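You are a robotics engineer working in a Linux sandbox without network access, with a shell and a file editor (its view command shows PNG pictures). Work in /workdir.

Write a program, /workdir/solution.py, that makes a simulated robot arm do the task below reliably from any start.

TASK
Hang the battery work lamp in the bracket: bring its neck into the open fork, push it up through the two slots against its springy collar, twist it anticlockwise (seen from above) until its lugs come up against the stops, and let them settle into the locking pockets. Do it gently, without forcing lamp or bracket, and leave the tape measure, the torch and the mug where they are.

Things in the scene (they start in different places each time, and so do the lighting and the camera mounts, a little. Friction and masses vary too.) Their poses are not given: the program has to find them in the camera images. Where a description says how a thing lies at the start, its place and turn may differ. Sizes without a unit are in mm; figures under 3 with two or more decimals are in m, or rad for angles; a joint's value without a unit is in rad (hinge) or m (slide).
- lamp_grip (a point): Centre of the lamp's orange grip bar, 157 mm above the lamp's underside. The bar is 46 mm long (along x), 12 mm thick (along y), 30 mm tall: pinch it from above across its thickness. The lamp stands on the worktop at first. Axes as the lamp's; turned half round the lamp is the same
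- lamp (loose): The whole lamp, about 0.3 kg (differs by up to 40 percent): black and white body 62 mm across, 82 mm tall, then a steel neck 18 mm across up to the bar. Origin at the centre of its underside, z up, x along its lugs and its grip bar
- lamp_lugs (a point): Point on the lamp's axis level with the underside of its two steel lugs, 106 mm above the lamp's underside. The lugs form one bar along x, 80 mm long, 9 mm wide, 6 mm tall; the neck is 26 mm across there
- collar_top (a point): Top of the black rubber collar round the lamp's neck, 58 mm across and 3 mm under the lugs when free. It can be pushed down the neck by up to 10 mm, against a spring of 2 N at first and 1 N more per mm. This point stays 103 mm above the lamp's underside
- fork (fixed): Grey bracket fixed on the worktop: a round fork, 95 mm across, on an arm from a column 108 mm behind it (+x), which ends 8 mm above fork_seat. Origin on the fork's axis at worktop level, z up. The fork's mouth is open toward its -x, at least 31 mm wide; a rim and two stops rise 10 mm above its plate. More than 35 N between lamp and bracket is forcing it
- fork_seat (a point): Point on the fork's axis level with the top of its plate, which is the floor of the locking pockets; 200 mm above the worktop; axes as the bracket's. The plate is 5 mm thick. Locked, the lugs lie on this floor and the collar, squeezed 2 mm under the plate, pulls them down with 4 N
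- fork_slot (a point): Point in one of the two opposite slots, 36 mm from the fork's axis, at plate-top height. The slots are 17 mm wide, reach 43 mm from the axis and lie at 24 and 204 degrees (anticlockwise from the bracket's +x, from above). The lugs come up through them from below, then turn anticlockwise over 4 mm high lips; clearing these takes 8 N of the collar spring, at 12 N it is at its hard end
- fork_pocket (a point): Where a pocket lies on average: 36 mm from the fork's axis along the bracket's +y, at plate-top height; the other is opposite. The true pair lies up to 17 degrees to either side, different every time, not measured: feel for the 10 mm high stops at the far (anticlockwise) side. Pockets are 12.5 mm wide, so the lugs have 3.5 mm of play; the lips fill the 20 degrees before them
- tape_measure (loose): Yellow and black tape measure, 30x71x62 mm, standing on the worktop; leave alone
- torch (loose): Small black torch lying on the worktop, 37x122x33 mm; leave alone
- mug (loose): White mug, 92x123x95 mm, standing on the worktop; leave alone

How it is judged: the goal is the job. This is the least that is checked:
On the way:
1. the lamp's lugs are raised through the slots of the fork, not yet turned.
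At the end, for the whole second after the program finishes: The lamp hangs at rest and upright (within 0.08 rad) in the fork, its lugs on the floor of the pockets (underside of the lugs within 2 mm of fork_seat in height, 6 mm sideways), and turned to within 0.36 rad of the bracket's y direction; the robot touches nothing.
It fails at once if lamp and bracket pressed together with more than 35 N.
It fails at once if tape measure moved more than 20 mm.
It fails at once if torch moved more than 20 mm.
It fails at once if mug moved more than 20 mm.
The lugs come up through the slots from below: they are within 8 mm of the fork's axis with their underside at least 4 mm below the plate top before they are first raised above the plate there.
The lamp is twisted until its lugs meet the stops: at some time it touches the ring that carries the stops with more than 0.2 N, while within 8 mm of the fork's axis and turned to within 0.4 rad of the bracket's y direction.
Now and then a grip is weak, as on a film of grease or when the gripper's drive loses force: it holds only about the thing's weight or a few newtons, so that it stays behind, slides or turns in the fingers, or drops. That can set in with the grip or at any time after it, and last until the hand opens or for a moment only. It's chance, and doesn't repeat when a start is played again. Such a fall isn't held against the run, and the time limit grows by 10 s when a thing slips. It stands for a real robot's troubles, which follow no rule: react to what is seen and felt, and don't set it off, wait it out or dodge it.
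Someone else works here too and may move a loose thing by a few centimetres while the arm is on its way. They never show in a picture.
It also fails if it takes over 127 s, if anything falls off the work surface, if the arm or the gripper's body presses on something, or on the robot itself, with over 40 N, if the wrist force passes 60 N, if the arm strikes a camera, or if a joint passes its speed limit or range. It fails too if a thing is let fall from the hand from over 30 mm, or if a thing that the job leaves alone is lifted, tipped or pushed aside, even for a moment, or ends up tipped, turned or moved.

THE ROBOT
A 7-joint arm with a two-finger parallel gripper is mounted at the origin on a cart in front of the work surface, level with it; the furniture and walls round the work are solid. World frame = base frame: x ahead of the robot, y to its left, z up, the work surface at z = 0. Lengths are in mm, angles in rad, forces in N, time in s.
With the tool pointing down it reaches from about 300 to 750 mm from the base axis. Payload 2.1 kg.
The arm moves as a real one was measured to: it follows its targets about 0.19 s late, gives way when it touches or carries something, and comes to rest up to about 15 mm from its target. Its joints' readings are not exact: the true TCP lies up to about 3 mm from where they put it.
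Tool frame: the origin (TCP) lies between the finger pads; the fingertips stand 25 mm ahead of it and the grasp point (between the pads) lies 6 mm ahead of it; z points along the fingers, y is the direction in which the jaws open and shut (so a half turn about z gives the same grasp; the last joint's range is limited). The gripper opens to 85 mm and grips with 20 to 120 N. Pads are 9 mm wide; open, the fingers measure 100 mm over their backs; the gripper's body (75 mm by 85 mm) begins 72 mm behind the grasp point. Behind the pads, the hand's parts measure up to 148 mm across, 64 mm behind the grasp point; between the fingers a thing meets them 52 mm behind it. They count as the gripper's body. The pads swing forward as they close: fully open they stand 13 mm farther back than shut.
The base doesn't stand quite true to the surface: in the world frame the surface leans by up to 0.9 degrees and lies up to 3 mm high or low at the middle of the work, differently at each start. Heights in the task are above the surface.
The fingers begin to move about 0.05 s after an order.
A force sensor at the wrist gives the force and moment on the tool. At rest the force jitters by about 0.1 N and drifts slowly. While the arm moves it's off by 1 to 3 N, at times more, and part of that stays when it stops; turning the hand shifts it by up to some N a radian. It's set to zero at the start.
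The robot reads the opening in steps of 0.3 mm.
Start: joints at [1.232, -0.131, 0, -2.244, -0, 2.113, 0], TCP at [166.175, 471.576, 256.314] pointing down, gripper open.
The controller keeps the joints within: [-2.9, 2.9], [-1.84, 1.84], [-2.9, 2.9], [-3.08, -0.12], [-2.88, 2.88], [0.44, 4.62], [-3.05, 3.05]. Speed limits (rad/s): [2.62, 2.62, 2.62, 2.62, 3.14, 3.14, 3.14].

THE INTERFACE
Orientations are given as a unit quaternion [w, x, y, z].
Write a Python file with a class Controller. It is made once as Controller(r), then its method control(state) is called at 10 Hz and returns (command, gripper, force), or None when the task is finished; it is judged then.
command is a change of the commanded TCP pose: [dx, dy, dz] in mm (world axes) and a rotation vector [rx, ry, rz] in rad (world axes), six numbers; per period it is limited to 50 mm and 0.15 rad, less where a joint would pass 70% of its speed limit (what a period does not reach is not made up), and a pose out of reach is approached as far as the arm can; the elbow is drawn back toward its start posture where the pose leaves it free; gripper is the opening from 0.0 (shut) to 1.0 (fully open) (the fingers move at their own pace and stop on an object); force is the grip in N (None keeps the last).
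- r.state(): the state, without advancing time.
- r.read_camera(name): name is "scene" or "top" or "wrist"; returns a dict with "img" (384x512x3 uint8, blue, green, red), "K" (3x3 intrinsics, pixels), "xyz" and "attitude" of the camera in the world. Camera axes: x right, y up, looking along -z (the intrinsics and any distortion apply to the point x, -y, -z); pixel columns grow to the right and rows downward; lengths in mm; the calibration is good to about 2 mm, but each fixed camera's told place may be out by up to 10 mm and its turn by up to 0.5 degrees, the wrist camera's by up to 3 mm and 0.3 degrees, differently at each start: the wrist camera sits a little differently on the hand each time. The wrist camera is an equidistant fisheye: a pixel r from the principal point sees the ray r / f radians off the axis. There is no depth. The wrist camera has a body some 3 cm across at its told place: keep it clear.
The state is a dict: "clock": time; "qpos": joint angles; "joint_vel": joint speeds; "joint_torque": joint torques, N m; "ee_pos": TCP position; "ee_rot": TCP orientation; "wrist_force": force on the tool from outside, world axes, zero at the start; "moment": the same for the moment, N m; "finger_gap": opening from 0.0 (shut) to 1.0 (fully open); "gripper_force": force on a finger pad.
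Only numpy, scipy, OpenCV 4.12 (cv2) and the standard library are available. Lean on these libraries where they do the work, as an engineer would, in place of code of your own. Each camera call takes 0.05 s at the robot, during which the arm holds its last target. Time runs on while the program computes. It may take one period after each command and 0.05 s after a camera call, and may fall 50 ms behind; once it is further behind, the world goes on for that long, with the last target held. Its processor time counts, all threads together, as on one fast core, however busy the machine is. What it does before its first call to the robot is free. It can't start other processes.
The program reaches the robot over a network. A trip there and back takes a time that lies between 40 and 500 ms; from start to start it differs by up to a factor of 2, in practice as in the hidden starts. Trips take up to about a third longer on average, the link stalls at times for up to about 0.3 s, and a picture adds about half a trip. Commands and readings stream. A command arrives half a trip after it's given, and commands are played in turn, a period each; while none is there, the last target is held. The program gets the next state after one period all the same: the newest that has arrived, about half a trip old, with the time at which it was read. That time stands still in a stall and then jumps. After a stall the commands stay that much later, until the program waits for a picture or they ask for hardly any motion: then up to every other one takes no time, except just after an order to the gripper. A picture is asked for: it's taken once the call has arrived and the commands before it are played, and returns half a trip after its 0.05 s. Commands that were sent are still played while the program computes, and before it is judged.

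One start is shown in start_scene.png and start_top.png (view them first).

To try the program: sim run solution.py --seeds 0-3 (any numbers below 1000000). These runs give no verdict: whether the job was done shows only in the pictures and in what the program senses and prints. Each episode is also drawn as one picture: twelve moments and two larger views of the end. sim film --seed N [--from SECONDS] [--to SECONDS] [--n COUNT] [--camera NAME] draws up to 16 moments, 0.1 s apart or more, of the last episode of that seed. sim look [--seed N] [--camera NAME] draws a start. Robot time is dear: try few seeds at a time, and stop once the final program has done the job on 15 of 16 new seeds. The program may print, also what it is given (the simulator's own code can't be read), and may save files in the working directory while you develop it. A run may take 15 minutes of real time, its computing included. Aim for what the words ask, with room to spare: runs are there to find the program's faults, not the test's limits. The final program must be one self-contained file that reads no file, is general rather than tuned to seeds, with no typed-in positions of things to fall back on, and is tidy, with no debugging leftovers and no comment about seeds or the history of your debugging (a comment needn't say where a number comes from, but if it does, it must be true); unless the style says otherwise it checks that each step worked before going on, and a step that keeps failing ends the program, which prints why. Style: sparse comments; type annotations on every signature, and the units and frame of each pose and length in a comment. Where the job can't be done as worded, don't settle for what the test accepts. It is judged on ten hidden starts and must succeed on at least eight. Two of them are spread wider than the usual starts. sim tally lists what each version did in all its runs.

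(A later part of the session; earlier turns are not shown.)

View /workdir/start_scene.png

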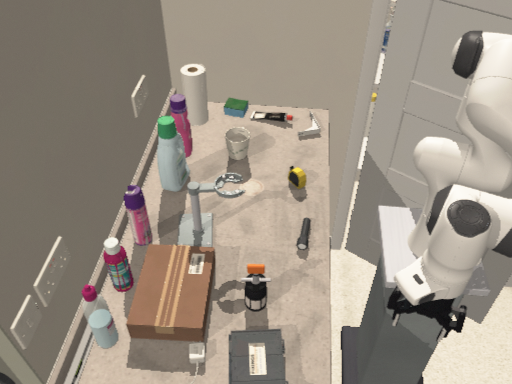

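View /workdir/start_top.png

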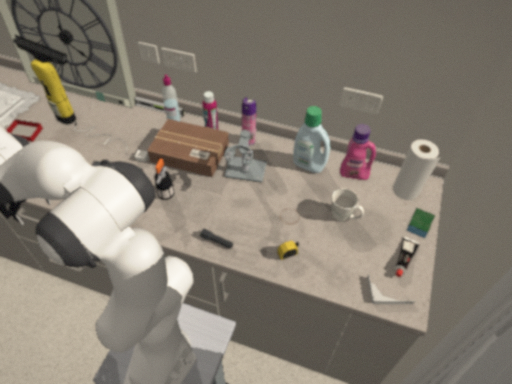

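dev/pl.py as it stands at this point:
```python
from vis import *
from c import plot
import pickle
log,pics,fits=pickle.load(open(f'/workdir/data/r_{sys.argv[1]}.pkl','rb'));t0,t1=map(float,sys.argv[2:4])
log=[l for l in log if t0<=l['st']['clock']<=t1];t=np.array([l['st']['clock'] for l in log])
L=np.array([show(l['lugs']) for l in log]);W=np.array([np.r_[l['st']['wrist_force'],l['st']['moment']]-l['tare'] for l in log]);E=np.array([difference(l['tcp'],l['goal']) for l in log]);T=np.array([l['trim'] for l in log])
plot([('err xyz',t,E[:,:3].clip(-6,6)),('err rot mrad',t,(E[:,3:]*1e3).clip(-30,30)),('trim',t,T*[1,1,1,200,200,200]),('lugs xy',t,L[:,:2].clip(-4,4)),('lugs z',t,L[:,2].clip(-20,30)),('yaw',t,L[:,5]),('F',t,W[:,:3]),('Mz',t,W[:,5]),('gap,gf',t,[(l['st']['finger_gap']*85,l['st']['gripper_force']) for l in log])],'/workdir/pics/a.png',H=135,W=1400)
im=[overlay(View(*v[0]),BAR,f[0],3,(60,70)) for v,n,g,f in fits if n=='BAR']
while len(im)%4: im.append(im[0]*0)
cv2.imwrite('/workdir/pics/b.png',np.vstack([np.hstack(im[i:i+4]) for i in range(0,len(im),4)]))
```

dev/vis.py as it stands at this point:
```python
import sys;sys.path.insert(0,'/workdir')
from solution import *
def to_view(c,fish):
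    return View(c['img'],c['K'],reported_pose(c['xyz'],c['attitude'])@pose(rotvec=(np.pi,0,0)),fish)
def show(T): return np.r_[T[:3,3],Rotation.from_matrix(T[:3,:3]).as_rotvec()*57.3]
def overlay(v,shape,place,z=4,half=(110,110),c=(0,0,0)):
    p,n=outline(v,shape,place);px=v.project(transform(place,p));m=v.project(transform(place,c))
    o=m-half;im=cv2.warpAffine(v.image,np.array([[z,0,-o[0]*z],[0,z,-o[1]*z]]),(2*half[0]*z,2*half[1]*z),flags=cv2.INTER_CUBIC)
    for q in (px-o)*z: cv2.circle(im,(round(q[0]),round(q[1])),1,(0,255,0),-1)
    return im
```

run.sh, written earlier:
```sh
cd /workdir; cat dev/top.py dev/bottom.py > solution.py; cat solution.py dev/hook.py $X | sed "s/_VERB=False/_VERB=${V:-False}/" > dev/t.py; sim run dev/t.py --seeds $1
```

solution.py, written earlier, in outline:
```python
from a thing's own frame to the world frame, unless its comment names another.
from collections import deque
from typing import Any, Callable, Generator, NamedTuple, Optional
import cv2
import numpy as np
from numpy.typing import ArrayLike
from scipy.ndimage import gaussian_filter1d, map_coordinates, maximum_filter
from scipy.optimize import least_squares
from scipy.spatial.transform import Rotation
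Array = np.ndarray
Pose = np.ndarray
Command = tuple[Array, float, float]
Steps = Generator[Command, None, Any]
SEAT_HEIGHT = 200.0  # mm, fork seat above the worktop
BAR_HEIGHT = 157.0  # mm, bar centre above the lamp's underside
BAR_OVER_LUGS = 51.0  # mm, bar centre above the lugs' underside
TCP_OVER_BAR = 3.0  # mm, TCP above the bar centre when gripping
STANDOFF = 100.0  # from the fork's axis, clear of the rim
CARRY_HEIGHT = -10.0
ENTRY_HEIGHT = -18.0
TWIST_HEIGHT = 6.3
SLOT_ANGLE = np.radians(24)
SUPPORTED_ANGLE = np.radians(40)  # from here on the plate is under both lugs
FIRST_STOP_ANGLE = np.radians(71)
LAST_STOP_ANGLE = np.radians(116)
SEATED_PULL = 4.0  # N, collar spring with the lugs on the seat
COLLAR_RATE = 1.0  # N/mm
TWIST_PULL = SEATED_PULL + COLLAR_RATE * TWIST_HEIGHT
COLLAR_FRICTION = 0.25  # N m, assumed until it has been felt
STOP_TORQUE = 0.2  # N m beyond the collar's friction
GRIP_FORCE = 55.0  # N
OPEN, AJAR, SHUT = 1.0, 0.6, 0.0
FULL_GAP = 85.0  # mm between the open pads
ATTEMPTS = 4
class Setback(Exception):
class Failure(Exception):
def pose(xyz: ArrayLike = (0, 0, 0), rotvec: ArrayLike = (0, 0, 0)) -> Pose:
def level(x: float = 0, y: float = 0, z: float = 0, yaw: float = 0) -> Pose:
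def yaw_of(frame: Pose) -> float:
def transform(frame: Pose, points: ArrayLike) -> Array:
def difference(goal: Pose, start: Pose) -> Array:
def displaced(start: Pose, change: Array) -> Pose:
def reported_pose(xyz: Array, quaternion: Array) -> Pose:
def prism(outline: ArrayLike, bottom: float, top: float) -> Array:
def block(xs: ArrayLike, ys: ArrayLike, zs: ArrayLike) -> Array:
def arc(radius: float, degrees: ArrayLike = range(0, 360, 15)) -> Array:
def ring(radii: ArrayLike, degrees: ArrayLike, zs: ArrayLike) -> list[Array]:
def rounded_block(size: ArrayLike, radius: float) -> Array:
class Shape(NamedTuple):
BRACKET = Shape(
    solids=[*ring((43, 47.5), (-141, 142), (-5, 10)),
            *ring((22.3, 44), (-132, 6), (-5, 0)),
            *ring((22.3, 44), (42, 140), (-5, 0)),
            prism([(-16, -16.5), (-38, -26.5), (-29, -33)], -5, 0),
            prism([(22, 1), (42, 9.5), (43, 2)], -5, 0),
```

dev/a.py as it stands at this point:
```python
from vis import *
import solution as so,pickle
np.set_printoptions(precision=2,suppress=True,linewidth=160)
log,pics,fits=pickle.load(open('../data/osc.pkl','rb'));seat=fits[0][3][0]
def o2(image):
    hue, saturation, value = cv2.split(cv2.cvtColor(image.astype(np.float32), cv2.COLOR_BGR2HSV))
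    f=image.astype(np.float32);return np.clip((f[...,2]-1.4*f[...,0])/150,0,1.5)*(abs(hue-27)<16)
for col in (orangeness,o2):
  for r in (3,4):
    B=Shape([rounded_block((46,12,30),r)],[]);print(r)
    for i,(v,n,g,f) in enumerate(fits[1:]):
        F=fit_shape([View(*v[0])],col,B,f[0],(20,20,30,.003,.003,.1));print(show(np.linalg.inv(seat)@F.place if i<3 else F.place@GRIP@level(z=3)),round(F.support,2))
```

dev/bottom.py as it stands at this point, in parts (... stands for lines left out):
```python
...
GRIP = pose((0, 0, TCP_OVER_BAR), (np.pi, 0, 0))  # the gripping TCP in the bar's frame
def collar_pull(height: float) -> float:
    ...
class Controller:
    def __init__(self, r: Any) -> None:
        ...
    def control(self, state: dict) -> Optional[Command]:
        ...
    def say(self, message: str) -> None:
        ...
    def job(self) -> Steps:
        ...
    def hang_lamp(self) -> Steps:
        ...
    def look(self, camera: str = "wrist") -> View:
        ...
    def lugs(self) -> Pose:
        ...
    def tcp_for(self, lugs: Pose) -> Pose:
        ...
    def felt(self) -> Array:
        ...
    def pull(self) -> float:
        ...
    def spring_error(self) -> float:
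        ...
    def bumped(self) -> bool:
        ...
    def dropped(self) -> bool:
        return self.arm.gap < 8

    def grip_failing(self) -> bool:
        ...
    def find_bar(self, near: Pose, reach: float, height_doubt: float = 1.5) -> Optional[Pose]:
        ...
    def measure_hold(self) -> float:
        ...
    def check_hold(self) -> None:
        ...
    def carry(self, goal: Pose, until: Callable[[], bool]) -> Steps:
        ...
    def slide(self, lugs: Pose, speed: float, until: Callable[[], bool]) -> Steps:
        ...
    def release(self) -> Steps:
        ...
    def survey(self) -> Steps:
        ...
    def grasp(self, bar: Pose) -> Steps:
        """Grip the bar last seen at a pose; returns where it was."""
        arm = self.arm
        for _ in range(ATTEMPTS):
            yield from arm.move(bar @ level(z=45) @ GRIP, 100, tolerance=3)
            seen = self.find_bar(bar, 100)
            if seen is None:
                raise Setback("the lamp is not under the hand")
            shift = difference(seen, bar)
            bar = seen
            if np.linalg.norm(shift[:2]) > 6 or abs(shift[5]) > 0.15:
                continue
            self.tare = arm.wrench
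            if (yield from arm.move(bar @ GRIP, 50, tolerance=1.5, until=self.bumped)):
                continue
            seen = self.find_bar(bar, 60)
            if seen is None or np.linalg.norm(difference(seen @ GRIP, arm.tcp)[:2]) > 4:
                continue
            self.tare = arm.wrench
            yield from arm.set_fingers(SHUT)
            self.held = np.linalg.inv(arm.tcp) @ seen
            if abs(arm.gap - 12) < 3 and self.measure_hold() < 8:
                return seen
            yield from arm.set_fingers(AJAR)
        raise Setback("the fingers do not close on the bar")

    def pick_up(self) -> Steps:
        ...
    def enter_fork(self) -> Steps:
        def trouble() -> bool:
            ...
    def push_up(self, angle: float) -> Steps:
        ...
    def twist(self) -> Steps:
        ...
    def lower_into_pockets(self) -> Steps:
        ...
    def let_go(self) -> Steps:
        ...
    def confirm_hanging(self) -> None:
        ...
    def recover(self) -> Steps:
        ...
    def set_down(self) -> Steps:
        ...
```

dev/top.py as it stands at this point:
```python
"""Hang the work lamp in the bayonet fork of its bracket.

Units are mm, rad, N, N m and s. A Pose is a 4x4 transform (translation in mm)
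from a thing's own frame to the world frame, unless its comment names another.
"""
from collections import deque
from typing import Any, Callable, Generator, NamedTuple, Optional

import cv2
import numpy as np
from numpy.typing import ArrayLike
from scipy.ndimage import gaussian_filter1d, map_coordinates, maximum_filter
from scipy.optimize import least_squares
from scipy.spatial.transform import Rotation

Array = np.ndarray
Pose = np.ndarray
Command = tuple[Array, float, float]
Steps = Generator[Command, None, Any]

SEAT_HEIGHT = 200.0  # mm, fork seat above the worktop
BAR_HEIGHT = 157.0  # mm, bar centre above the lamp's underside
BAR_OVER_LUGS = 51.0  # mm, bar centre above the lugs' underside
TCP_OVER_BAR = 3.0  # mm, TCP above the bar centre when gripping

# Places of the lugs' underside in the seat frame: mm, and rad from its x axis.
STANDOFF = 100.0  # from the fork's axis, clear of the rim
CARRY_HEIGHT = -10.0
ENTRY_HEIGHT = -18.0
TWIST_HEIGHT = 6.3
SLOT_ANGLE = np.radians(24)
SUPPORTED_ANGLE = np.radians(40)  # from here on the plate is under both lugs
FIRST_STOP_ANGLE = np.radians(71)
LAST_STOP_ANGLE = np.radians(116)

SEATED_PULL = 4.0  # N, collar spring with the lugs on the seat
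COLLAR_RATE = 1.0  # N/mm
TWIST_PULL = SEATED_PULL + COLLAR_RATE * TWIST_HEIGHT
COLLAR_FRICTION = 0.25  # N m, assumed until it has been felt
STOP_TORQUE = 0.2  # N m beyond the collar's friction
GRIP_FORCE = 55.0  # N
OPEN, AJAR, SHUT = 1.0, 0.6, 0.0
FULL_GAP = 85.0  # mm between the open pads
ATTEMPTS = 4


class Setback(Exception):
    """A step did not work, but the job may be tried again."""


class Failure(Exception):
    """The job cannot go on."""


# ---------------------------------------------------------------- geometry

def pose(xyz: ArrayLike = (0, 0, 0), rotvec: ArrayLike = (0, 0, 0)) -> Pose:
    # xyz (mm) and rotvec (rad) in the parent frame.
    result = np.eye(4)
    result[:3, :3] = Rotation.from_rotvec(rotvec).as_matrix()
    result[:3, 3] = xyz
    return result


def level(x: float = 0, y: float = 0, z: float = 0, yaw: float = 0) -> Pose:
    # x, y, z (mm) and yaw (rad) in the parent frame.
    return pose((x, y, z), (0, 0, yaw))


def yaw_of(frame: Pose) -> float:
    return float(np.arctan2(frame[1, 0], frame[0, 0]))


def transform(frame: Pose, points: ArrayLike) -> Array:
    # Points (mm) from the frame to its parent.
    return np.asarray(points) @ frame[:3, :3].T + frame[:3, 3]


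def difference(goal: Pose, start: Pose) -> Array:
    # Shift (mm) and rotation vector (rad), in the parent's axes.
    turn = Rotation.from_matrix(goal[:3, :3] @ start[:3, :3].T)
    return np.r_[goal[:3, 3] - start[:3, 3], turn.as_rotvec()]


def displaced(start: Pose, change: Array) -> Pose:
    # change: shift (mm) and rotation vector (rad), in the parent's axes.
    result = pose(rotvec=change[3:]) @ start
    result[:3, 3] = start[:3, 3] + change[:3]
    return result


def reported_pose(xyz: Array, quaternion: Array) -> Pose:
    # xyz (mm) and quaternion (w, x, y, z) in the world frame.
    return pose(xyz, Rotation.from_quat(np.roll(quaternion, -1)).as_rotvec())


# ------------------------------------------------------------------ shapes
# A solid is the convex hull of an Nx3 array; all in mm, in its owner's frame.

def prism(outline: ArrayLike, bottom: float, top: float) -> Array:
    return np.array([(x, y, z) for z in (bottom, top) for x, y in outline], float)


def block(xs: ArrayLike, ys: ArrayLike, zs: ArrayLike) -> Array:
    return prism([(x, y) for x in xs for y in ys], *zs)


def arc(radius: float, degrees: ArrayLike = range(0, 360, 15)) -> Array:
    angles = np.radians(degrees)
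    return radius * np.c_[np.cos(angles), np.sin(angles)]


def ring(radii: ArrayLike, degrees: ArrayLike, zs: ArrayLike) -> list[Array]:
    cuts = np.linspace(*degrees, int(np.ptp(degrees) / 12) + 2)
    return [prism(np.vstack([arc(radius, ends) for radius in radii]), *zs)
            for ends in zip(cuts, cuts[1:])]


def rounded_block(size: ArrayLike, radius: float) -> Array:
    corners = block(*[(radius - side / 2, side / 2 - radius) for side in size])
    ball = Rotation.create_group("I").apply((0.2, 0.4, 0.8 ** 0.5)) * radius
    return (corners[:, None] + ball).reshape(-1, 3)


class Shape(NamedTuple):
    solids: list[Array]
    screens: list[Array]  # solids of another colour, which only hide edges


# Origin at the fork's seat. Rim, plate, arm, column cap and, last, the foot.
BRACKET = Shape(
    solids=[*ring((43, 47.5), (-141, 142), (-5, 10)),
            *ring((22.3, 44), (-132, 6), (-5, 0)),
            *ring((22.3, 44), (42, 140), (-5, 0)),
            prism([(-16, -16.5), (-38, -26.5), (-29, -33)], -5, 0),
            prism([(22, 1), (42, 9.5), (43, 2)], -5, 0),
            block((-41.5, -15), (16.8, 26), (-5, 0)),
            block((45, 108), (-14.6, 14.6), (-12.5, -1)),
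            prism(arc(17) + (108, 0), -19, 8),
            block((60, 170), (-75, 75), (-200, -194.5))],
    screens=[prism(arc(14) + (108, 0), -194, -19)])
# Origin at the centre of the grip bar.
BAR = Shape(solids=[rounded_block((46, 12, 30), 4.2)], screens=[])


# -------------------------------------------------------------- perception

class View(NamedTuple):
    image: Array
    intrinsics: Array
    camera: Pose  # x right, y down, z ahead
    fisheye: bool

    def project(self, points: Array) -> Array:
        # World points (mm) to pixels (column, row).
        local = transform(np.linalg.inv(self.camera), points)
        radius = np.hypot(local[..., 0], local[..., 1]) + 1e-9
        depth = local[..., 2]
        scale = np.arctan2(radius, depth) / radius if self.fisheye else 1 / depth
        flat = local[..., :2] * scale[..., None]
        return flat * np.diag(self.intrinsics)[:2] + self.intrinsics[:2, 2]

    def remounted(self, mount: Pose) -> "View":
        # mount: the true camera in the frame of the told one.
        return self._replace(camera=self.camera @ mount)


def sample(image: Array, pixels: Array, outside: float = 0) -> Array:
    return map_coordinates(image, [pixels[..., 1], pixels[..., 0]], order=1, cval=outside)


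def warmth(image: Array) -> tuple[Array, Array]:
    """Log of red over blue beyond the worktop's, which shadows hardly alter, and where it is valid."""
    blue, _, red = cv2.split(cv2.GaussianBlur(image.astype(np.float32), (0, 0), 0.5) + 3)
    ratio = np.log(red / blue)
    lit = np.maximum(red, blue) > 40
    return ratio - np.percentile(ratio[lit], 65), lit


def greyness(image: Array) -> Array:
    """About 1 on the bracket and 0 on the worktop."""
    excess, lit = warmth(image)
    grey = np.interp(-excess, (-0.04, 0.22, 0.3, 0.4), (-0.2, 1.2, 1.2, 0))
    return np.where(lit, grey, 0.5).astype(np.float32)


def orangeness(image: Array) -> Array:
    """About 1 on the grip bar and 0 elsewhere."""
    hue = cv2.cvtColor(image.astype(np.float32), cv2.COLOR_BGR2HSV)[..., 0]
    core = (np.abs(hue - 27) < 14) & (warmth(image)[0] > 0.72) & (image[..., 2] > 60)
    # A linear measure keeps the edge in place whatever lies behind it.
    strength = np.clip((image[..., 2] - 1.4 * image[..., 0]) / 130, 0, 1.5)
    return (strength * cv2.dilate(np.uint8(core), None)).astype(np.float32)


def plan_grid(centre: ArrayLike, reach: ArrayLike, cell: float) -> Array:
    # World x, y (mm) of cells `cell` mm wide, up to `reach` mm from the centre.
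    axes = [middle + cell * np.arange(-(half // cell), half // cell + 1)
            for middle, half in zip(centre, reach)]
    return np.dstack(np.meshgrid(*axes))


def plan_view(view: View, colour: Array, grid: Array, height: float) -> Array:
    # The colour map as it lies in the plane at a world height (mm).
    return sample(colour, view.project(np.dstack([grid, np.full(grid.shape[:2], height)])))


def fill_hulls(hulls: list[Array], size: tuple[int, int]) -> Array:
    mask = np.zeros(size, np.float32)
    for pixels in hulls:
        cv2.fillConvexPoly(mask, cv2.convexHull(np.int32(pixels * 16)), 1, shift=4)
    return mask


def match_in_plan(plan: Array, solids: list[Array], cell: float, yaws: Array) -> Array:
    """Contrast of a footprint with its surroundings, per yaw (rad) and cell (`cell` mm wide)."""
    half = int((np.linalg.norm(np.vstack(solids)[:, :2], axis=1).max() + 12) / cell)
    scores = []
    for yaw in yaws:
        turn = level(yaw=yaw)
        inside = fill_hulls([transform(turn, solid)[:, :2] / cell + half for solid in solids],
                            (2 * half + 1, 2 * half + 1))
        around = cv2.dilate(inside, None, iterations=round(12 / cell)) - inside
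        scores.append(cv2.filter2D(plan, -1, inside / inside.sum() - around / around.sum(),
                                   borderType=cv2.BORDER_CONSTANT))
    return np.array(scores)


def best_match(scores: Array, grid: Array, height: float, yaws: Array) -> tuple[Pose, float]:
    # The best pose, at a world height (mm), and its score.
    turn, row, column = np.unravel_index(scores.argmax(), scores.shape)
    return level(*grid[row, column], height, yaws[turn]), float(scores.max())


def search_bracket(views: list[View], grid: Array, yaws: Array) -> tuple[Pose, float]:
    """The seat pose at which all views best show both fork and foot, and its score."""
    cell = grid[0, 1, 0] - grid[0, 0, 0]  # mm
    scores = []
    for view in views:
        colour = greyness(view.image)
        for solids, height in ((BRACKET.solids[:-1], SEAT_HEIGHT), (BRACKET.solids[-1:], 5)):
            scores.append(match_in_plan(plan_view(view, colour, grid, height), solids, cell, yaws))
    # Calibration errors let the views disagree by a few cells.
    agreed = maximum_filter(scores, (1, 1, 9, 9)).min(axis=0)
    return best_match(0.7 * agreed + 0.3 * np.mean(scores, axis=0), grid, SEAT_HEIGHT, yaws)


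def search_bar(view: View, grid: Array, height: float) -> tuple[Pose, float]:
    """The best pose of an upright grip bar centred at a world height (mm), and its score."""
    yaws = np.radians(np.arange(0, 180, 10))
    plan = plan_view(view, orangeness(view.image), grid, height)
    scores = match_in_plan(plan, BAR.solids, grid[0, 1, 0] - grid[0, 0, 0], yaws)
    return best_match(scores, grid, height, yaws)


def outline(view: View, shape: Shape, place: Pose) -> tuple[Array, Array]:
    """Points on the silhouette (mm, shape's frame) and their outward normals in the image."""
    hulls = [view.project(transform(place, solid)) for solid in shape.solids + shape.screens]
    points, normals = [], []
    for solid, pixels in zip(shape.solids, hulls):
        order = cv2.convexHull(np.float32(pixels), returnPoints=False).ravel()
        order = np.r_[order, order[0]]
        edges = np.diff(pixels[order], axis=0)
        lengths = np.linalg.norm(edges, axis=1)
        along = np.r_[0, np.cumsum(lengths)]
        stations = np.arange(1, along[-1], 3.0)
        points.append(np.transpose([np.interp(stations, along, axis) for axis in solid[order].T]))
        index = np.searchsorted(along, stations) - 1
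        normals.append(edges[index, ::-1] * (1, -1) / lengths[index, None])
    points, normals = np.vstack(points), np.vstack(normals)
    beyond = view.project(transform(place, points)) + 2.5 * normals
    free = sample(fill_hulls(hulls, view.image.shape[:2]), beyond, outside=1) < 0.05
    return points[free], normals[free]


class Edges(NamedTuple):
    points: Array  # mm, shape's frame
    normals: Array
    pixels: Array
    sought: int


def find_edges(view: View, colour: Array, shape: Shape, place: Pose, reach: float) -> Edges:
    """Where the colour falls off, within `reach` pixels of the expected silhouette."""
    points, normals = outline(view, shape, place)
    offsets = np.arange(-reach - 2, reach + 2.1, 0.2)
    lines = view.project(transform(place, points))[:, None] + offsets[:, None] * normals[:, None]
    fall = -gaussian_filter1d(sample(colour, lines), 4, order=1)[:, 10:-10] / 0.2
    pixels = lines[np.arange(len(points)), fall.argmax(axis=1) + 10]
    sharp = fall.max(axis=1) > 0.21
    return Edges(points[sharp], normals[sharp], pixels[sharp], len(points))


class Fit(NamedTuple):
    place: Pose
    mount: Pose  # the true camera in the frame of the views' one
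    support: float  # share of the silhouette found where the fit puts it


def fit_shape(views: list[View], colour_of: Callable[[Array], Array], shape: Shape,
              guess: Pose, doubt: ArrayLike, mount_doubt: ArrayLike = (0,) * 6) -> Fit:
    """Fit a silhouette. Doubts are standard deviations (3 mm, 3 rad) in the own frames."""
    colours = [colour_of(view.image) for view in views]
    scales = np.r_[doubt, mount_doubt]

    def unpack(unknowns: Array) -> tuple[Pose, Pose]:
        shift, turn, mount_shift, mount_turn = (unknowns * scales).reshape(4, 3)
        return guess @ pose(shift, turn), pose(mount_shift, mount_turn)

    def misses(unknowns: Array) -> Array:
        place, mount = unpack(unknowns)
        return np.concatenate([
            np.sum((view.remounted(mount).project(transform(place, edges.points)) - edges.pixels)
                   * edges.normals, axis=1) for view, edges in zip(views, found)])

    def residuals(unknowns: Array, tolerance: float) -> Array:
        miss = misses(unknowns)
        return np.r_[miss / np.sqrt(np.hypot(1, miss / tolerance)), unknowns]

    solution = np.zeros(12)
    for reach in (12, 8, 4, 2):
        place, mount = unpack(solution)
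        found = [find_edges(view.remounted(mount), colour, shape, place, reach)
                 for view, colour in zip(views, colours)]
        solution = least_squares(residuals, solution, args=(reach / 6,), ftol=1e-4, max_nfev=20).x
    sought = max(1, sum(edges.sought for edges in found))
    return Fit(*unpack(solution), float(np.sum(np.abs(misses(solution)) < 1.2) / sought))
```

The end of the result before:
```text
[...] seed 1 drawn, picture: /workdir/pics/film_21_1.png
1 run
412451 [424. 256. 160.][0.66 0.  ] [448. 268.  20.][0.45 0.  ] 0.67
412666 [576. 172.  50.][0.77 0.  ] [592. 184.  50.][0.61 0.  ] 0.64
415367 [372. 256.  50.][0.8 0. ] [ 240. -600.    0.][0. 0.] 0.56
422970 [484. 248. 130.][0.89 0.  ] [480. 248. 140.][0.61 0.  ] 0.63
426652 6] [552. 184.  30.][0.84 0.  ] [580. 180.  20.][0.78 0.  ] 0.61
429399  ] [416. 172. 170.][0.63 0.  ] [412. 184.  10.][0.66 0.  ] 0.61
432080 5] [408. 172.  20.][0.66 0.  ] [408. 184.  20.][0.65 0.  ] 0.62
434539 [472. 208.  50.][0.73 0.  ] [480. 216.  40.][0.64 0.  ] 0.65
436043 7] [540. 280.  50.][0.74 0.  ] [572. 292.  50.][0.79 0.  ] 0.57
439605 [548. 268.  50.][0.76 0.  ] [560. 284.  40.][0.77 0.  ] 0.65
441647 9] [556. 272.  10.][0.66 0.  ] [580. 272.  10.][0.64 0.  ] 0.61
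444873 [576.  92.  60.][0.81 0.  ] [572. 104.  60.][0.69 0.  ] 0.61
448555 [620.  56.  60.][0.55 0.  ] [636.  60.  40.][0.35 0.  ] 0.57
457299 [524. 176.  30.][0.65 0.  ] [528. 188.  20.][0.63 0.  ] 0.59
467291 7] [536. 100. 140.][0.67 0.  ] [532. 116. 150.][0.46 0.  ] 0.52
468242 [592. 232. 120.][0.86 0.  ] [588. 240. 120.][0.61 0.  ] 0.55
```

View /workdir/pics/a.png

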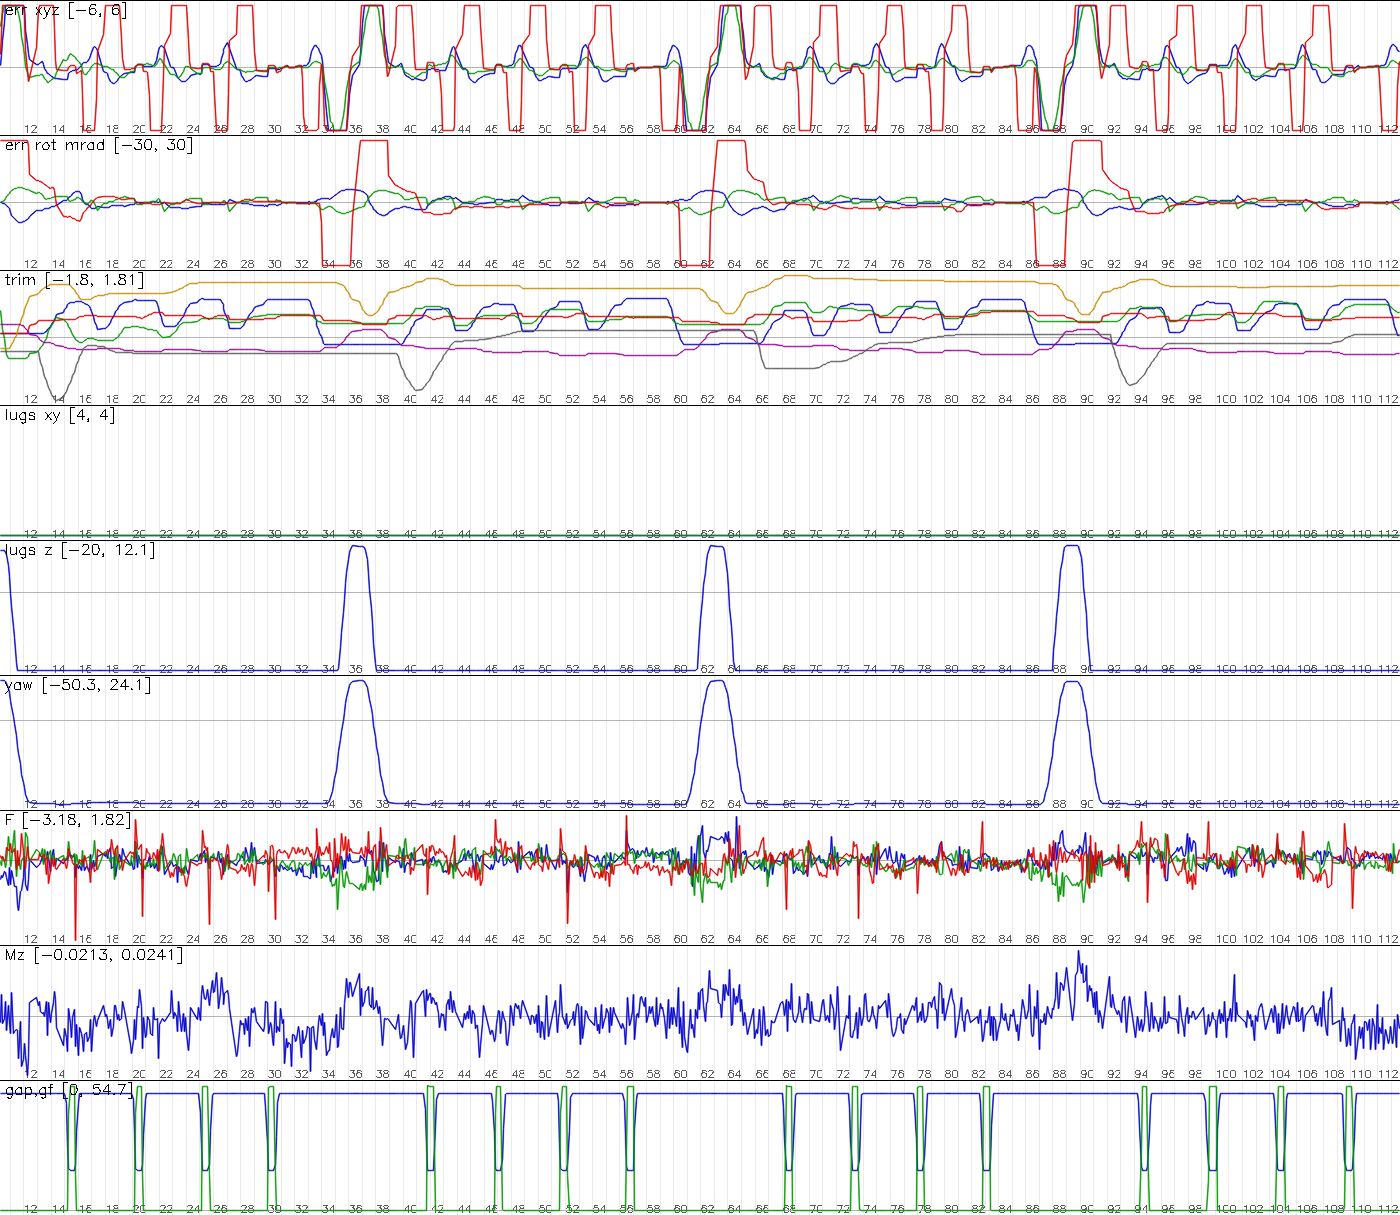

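```bash
cd /workdir/dev; python3 - <<'E'
import pickle
log=pickle.load(open('../data/r_468242.pkl','rb'))[0]
print([(round(l['st']['finger_gap']*85,1),round(l['st']['gripper_force'])) for l in log if 14<l['st']['clock']<16.5])
log=pickle.load(open('../data/osc.pkl','rb'))[0]
print([(round(l['st']['finger_gap']*85,1),round(l['st']['gripper_force'])) for l in log[170::15]])
E
sed -i 's/if abs(arm.gap - 12) < 3 and/if abs(arm.gap - HOLDING_GAP) < 4 and/; s/return self.arm.gap < 8/return self.arm.gap < HOLDING_GAP - 5/' bottom.py
sed -i 's/^ATTEMPTS = 4/HOLDING_GAP = 17.0  # mm, what the opening reads with the bar gripped\nATTEMPTS = 4/; s/(12, 8, 4, 2)/(16, 8, 4, 2)/' top.py
V=True bash run.sh 1; python3 pl.py 468242 14 60
```

View /workdir/pics/a.png

```text
[(51.1, 0), (51.1, 0), (51.1, 0), (51.1, 0), (51.1, 0), (51.1, 0), (51.1, 0), (46.4, 0), (29.0, 0), (18.3, 42), (17.4, 54), (17.4, 54), (17.4, 54), (17.4, 54), (19.8, 16), (34.3, 0), (46.7, 0), (51.1, 0), (51.1, 0), (51.1, 0), (51.1, 0), (51.1, 0)]
[(12.4, 76), (12.4, 76), (12.4, 76), (12.4, 76), (12.4, 76), (12.4, 76), (12.4, 76), (12.4, 76)]
seed 1: ran (83.42 s, 0.52 s of it while the program computed)
  peaks (forces smoothed over 0.04 s; joint_speed as a share of its limit): {'wrist_N': 18.97, 'joint_speed': 0.36}
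  printed:
    id 468242
         fit [-2.78 -2.04  0.67 -0.19 -0.19 -0.78] 0.92 [ 0.82 -1.42 -0.19  0.1   0.02  0.  ]
      7.6 s  Fork found at [536.9  -8.6 200.7] mm.
         fit [-0.86 -0.2   0.21 -0.02  0.    0.42] 1.00 
         fit [-4.82 -0.57 -0.36 -0.01 -0.    0.47] 1.00 
         fit [-7.02 -0.47  0.22 -0.01 -0.    0.87] 1.00 
         fit [-0.3  -1.69  0.59  0.   -0.   -0.34] 1.00 
         fit [ 0.08 -0.08 -0.03  0.01 -0.   -0.1 ] 1.00 
     18.0 s  Lamp lifted, 3.0 N.
         fit [-0.08  0.07 -0.05  0.01 -0.   -0.03] 1.00 
         fit [ 0.06  0.01 -0.14  0.   -0.    0.04] 1.00 
     25.4 s  Neck in the fork.
     28.8 s  up [1.74 0.61 1.96] [ 0.42  0.05 -5.75  0.08 -0.1  -0.01] -0.2
     30.1 s  up [1.87 0.59 6.35] [  0.78   0.28 -10.11   0.15  -0.25   0.  ] -0.2
     30.1 s  Lugs above the lips, collar at 10.1 N.
     50.4 s  Setback: no stop was felt.
         fit [  2.22  -0.09   0.38   0.     0.01 -11.85] 0.25 
         fit [  2.72   0.05  11.53   0.01   0.01 -12.29] 0.26 
         fit [ 1.62  2.22  6.34 -0.01  0.01 -5.45] 0.10 
     50.9 s  rec True [ 3.04 -2.33  3.41] [0.3  1.8  2.93] [ 8.09  0.13 -6.94 -0.18 -2.05 -0.71]
         fit [-0.07 -0.84 -1.53  0.04 -0.    0.23] 1.00 
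         fit [-2.28 -0.54 -0.81  0.01 -0.    0.13] 1.00 
         fit [-3.59 -0.73 -0.15  0.02 -0.   -0.03] 1.00 
         fit [-0.06 -2.24 -0.08  0.03 -0.   -0.78] 0.95 
     63.2 s  Setback: the lamp slid in the fingers.
         fit [ 0.05  0.04 -0.1   0.03 -0.   -0.02] 0.97 
     64.1 s  rec True [ 5.11  0.27 -0.56] [0.38 2.66 3.57] [-1.27  0.4   2.91  0.19  0.37 -0.01]
         fit [-3.48  0.09 -1.03  0.01 -0.   -0.5 ] 0.98 
         fit [-3.19 -0.77 -0.75  0.02 -0.   -0.58] 0.99 
         fit [ 0.32 -1.79 -0.97  0.03 -0.   -0.58] 0.97 
     70.7 s  Setback: the lamp slid in the fingers.
         fit [-0.05  0.05  0.07  0.03 -0.   -0.03] 0.99 
     71.6 s  rec True [ 5.06  0.14 -0.55] [0.98 2.52 4.55] [-1.31  0.92  2.94  0.25  0.43 -0.03]
         fit [-3.24 -0.23 -1.11  0.01 -0.   -1.09] 1.00 
         fit [-3.5  -0.7  -0.75  0.02 -0.   -0.95] 1.00 
         fit [ 0.24 -1.84 -0.81  0.03 -0.   -0.63] 0.97 
     78.2 s  Setback: the lamp slid in the fingers.
         fit [-0.01  0.07 -0.01  0.03 -0.   -0.07] 0.97 
     79.1 s  rec True [ 5.33  0.   -0.55] [0.3  2.52 4.68] [-1.71  0.55  2.69  0.31  0.44 -0.02]
     81.9 s  Giving up: 4 attempts went wrong.
seed 1 drawn, picture: /workdir/pics/film_22_1.png
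1 run
```

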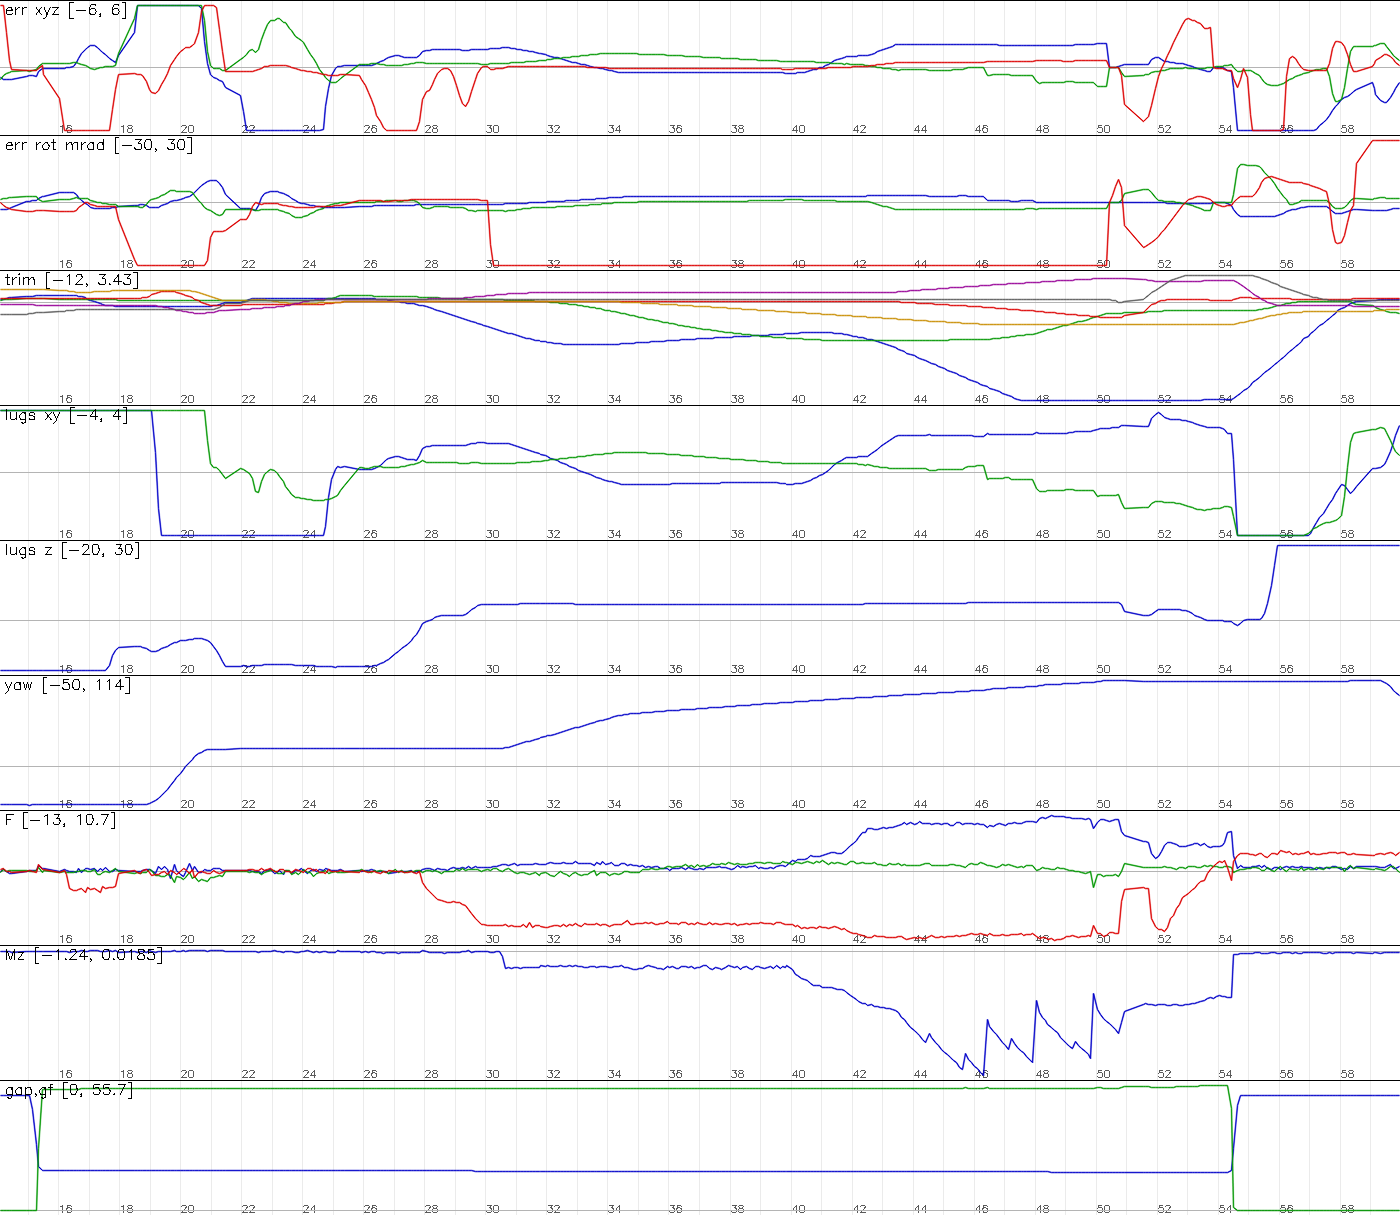

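```bash
cd /workdir/dev; cp ../data/r_468242.pkl ../data/neck.pkl; cat > a.py <<'E'
from vis import *
import solution as so,pickle
np.set_printoptions(precision=2,suppress=True,linewidth=160)
log,pics,fits=pickle.load(open('../data/neck.pkl','rb'));seat=fits[0][3][0];im=[]
for t,n,v in pics[9:17]:
    v=View(*v);f=fit_shape([v],greyness,BRACKET,seat,(5,5,3,.001,.001,.02));g,s=search_bar(v,plan_grid(seat[:2,3],(60,60),2),251)
    g=seat@level(*(np.linalg.inv(seat)@g)[:2,3],51 if t>30 else 33,yaw_of(g)-yaw_of(seat));b=fit_shape([v],orangeness,BAR,g,(9,9,4,.003,.003,.2))
    print('%.1f'%t,show(np.linalg.inv(seat)@f.place),round(f.support,2),show(np.linalg.inv(seat)@b.place));im.append(overlay(v,BRACKET,seat,4,(90,90)))
cv2.imwrite('../pics/b.png',np.vstack([np.hstack(im[2:4]),np.hstack([im[4],im[7]])]))
E
python3 a.py
```

View /workdir/pics/b.png

```text
18.0 [-7.69 -1.39  0.84  0.    0.    0.17] 0.11 [-48.76 -69.49  33.    -0.     0.     9.78]
21.5 [ 1.43 -4.19  0.24 -0.01 -0.   -0.3 ] 0.14 [-48.76 -69.49  33.    -0.     0.     9.78]
25.4 [ 0.89 -1.34 -0.59  0.01 -0.01  0.05] 0.42 [ 0.2  -0.03 32.38  0.    0.   24.07]
50.9 [ 2.25  0.88 -0.72  0.03 -0.02 -0.02] 0.7 [ 2.04  0.29 52.26 -0.02 -0.02 90.54]
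58.5 [ 2.07  0.71 -0.15  0.02 -0.02 -0.02] 0.8 [ 2.43  1.07 48.77  0.01  0.01 89.78]
60.1 [ 2.09  0.28 -0.64  0.02 -0.03 -0.08] 0.84 [ 2.93  0.5  49.12  0.01  0.01 89.75]
62.1 [ 2.13  0.29 -0.84  0.03 -0.03 -0.07] 0.71 [ 3.04  0.29 50.53  0.02  0.01 89.78]
63.2 [ 2.24  0.29 -0.84  0.03 -0.03 -0.05] 0.68 [ 5.29  0.21 50.48  0.02  0.02 88.95]
```

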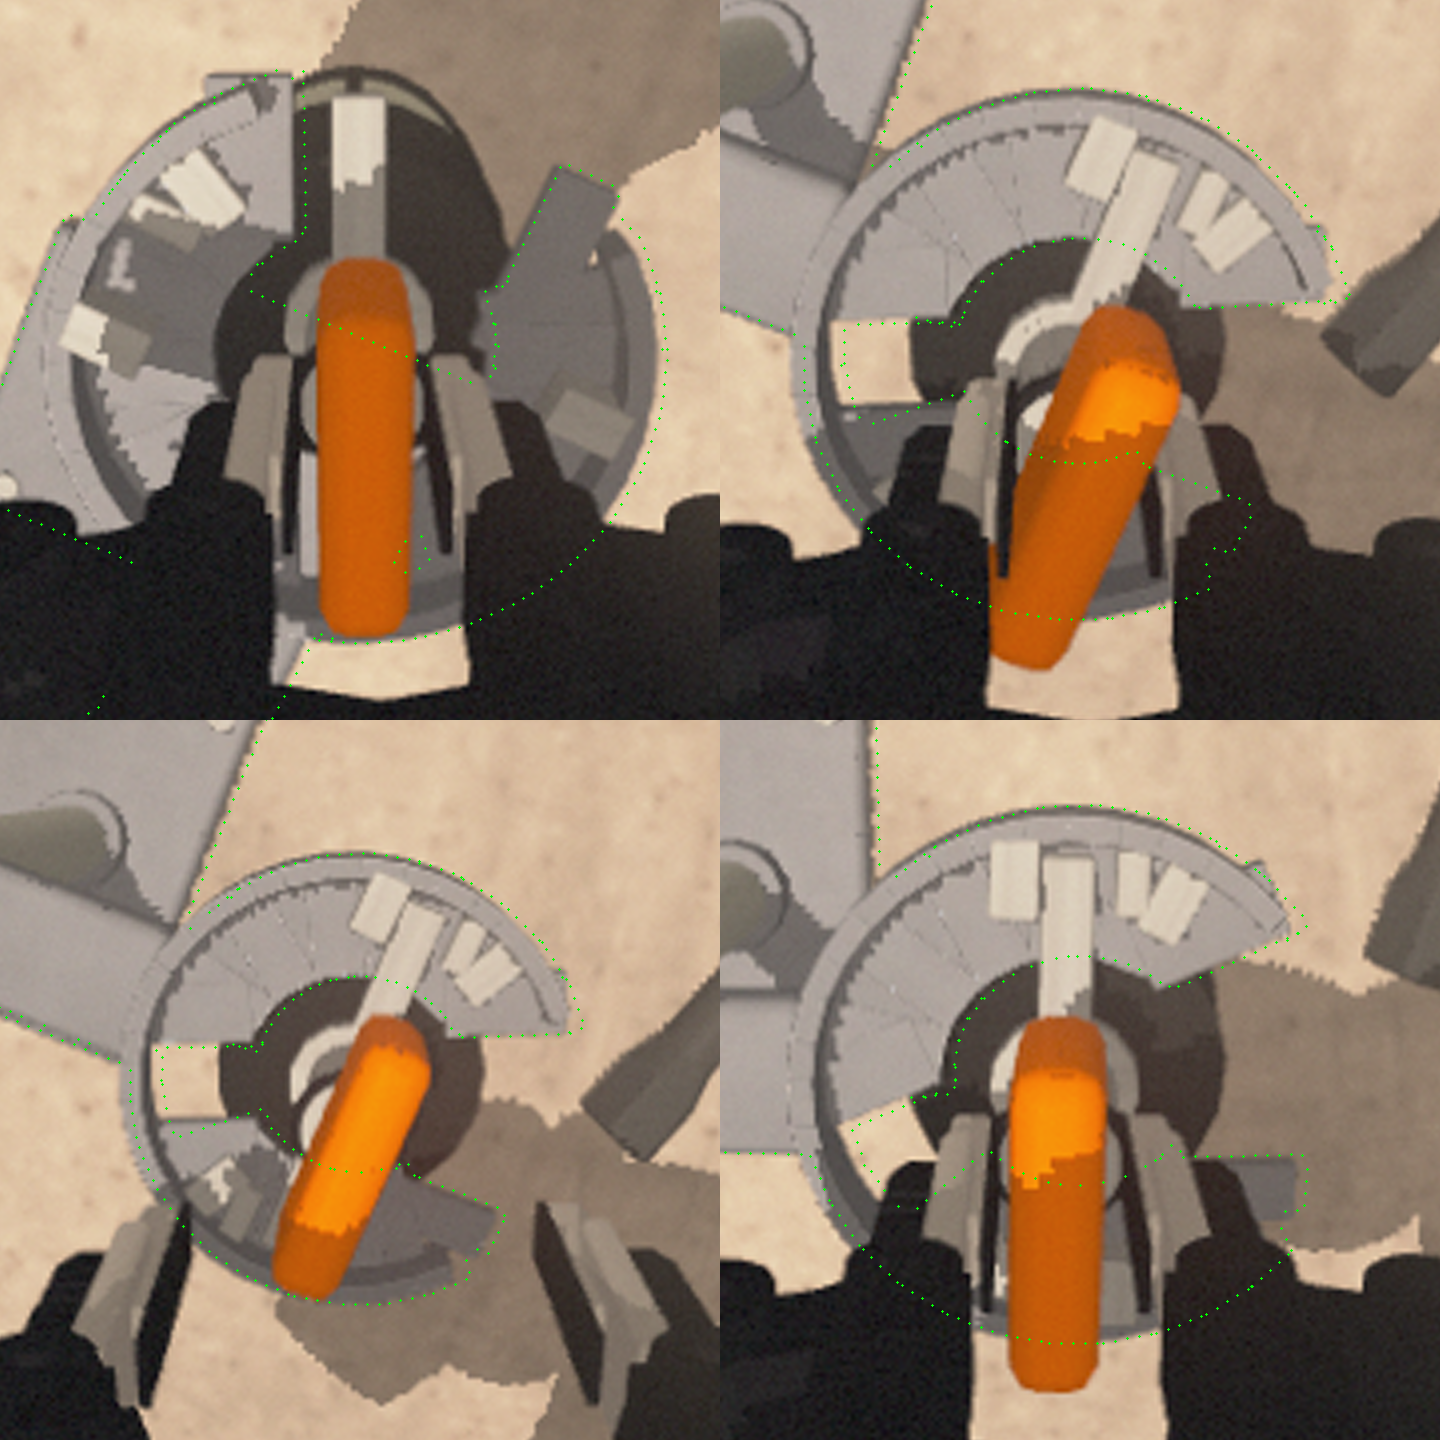

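```bash
cd /workdir/dev; cat > a.py <<'E'
from vis import *
import solution as so,pickle
np.set_printoptions(precision=2,suppress=True,linewidth=180)
log,pics,fits=pickle.load(open('../data/neck.pkl','rb'));seat,mount,_=fits[0][3]
def one(tag,v,st,seat=seat):
    f=fit_shape([v],greyness,BRACKET,seat,(5,5,3,.01,.01,.02));g=v.image.max(2)
    cols=np.where(g[311,190:350]<45)[0]+190
    if f.support>.35: print(tag,'cam',v.camera[:3,3].round(),'yaw %4.0f'%(57.3*yaw_of(v.camera)+90),show(f.place),round(f.support,2),'q',st['qpos'][[0,2,4]],'v %.3f'%abs(st['joint_vel']).max(),cols[[0,-1]] if len(cols) else '')
for k,s in ((1,seat),(0,level(541,-225,202,.185))):
  for p in pickle.load(open(f'../data/p1_{k}.pkl','rb'))[1][4:]: one('p1_%d %.1f'%(k,p['st']['clock']),to_view(p,1),p['st'],s)
for fn in ('osc','neck'):
  log,pics,fits=pickle.load(open(f'../data/{fn}.pkl','rb'));mount=fits[0][3][1]
  for i,(t,n,v) in enumerate(pics):
    if n=='wrist' and i>0:
        v=View(*v)
        if np.linalg.norm(v.camera[:2,3]-seat[:2,3])<120: one(fn+' %.1f'%t,v.remounted(np.linalg.inv(mount)) if i>4 else v,next((l['st'] for l in log if l['st']['clock']>t),log[-1]['st']))
E
python3 a.py
```

```text
p1_1 8.9 cam [509.   2. 431.] yaw  180 [538.06  -9.63 200.75  -0.25  -0.28  -9.68] 0.93 q [ 0.19 -0.18  0.02] v 0.052 [190 349]
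p1_1 10.6 cam [518.   2. 399.] yaw  180 [538.17  -9.39 201.04  -0.37  -0.28  -9.65] 0.87 q [ 0.12 -0.11  0.02] v 0.022 [190 349]
p1_1 12.6 cam [494. -22. 399.] yaw  203 [538.88  -9.72 200.56  -0.26  -0.41  -9.71] 0.78 q [ 0.08 -0.06  0.02] v 0.010 [190 349]
p1_1 15.4 cam [552. -30. 399.] yaw  265 [538.43  -6.72 201.13  -0.07  -0.17  -9.88] 0.9 q [ 0.07 -0.01  0.02] v 0.001 [190 349]
p1_1 20.2 cam [525.  42. 405.] yaw  112 [535.72 -10.07 200.98  -0.42  -0.19  -9.63] 0.9 q [ 0.01 -0.05  0.01] v 0.002 [190 349]
p1_1 23.7 cam [430. -50. 399.] yaw  203 [540.34 -11.88 201.05  -0.23  -0.43  -9.88] 0.52 q [ 0.01 -0.04  0.  ] v 0.002 [190 349]
p1_0 10.0 cam [ 479. -217.  432.] yaw  180 [ 542.86 -224.82  202.82    0.26   -1.13   10.48] 0.87 q [-0.13 -0.24  0.02] v 0.052 [190 349]
p1_0 11.7 cam [ 498. -218.  400.] yaw  180 [ 542.91 -224.13  203.07    0.14   -1.09   10.56] 0.84 q [-0.22 -0.15  0.02] v 0.032 [190 349]
p1_0 13.7 cam [ 475. -245.  398.] yaw  203 [ 542.66 -224.58  203.24    0.25   -1.12   10.36] 0.68 q [-0.3  -0.08  0.02] v 0.017 [190 349]
p1_0 16.4 cam [ 538. -252.  401.] yaw  265 [ 539.8  -223.34  202.78    0.59   -1.16   10.27] 0.91 q [-0.32 -0.01  0.02] v 0.001 [190 349]
p1_0 21.2 cam [ 506. -178.  405.] yaw  112 [ 542.54 -227.05  202.54    0.29   -0.9    10.57] 0.9 q [-0.35 -0.08  0.02] v 0.016 [190 349]
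osc 4.9 cam [541. -11. 419.] yaw  259 [537.93  -7.06 200.92  -0.11  -0.2   -9.79] 0.9 q [ 0.43 -0.33 -0.  ] v 0.031 [190 349]
osc 7.9 cam [512. -11. 419.] yaw  182 [538.65  -9.45 200.79  -0.24  -0.29  -9.75] 0.93 q [ 0.17 -0.18  0.02] v 0.017 [190 349]
osc 29.4 cam [478. -25. 388.] yaw  195 [539.34 -10.44 200.67  -0.12  -0.29  -9.74] 0.47 q [ 0.05 -0.05 -0.  ] v 0.004 [190 349]
neck 4.6 cam [541. -20. 418.] yaw  258 [538.22  -7.03 200.99  -0.1   -0.19  -9.82] 0.91 q [ 0.47 -0.38  0.  ] v 0.040 [190 349]
neck 7.6 cam [513. -15. 419.] yaw  183 [538.76  -9.39 200.66  -0.25  -0.31  -9.77] 0.94 q [ 0.18 -0.2   0.02] v 0.017 [190 349]
neck 25.4 cam [472. -28. 383.] yaw  194 [539.51 -10.54 200.47  -0.06   0.31  -9.88] 0.41 q [ 0.05 -0.06 -0.01] v 0.004 [190 349]
neck 50.9 cam [557. -75. 404.] yaw  -78 [539.75  -6.17 200.25   0.06  -0.3   -9.93] 0.7 q [ 0.   -0.02 -0.01] v 0.002 [190 349]
neck 58.5 cam [555. -70. 449.] yaw  -78 [539.49  -6.19 200.48   0.07  -0.3  -10.04] 0.84 q [-0.   -0.01 -0.01] v 0.002 [190 349]
neck 60.1 cam [534. -75. 447.] yaw  261 [540.13  -6.97 200.22   0.06  -0.39  -9.99] 0.84 q [-0.01 -0.01 -0.01] v 0.001 [190 349]
neck 62.1 cam [534. -76. 401.] yaw  260 [540.16  -7.05 200.06   0.07  -0.4  -10.  ] 0.71 q [-0.01 -0.01 -0.01] v 0.002 [190 349]
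neck 63.2 cam [533. -76. 402.] yaw  260 [540.28  -7.1  200.15   0.06  -0.38 -10.  ] 0.68 q [-0.01 -0.01 -0.  ] v 0.003 [190 349]
neck 64.1 cam [533. -76. 402.] yaw  260 [540.3   -7.12 200.18   0.05  -0.38  -9.97] 0.69 q [-0.01 -0.01 -0.  ] v 0.001 [190 349]
neck 67.6 cam [530. -76. 448.] yaw  259 [540.24  -7.15 200.41   0.08  -0.36 -10.  ] 0.83 q [-0.01 -0.01 -0.  ] v 0.002 [190 349]
neck 69.5 cam [533. -76. 402.] yaw  259 [540.18  -7.06 200.02   0.03  -0.4   -9.97] 0.71 q [-0.01 -0.01 -0.  ] v 0.001 [190 349]
neck 70.7 cam [532. -76. 403.] yaw  259 [540.32  -7.13 200.22   0.05  -0.38  -9.99] 0.69 q [-0.01 -0.01 -0.  ] v 0.002 [190 349]
neck 71.6 cam [532. -76. 403.] yaw  259 [540.46  -7.17 200.22   0.02  -0.35  -9.94] 0.67 q [-0.01 -0.01 -0.  ] v 0.001 [190 349]
neck 75.2 cam [530. -75. 448.] yaw  259 [540.17  -7.11 200.27   0.07  -0.4  -10.03] 0.84 q [-0.01 -0.   -0.  ] v 0.002 [190 349]
neck 77.2 cam [533. -76. 402.] yaw  259 [540.06  -7.04 200.     0.04  -0.42  -9.97] 0.7 q [-0.01 -0.   -0.  ] v 0.001 [190 349]
neck 78.2 cam [532. -76. 403.] yaw  259 [540.4   -7.11 200.03   0.03  -0.37  -9.98] 0.7 q [-0.01 -0.   -0.  ] v 0.001 [190 349]
neck 79.1 cam [532. -76. 403.] yaw  259 [540.36  -7.11 200.18   0.05  -0.38 -10.01] 0.69 q [-0.01 -0.   -0.  ] v 0.001 [190 349]
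```

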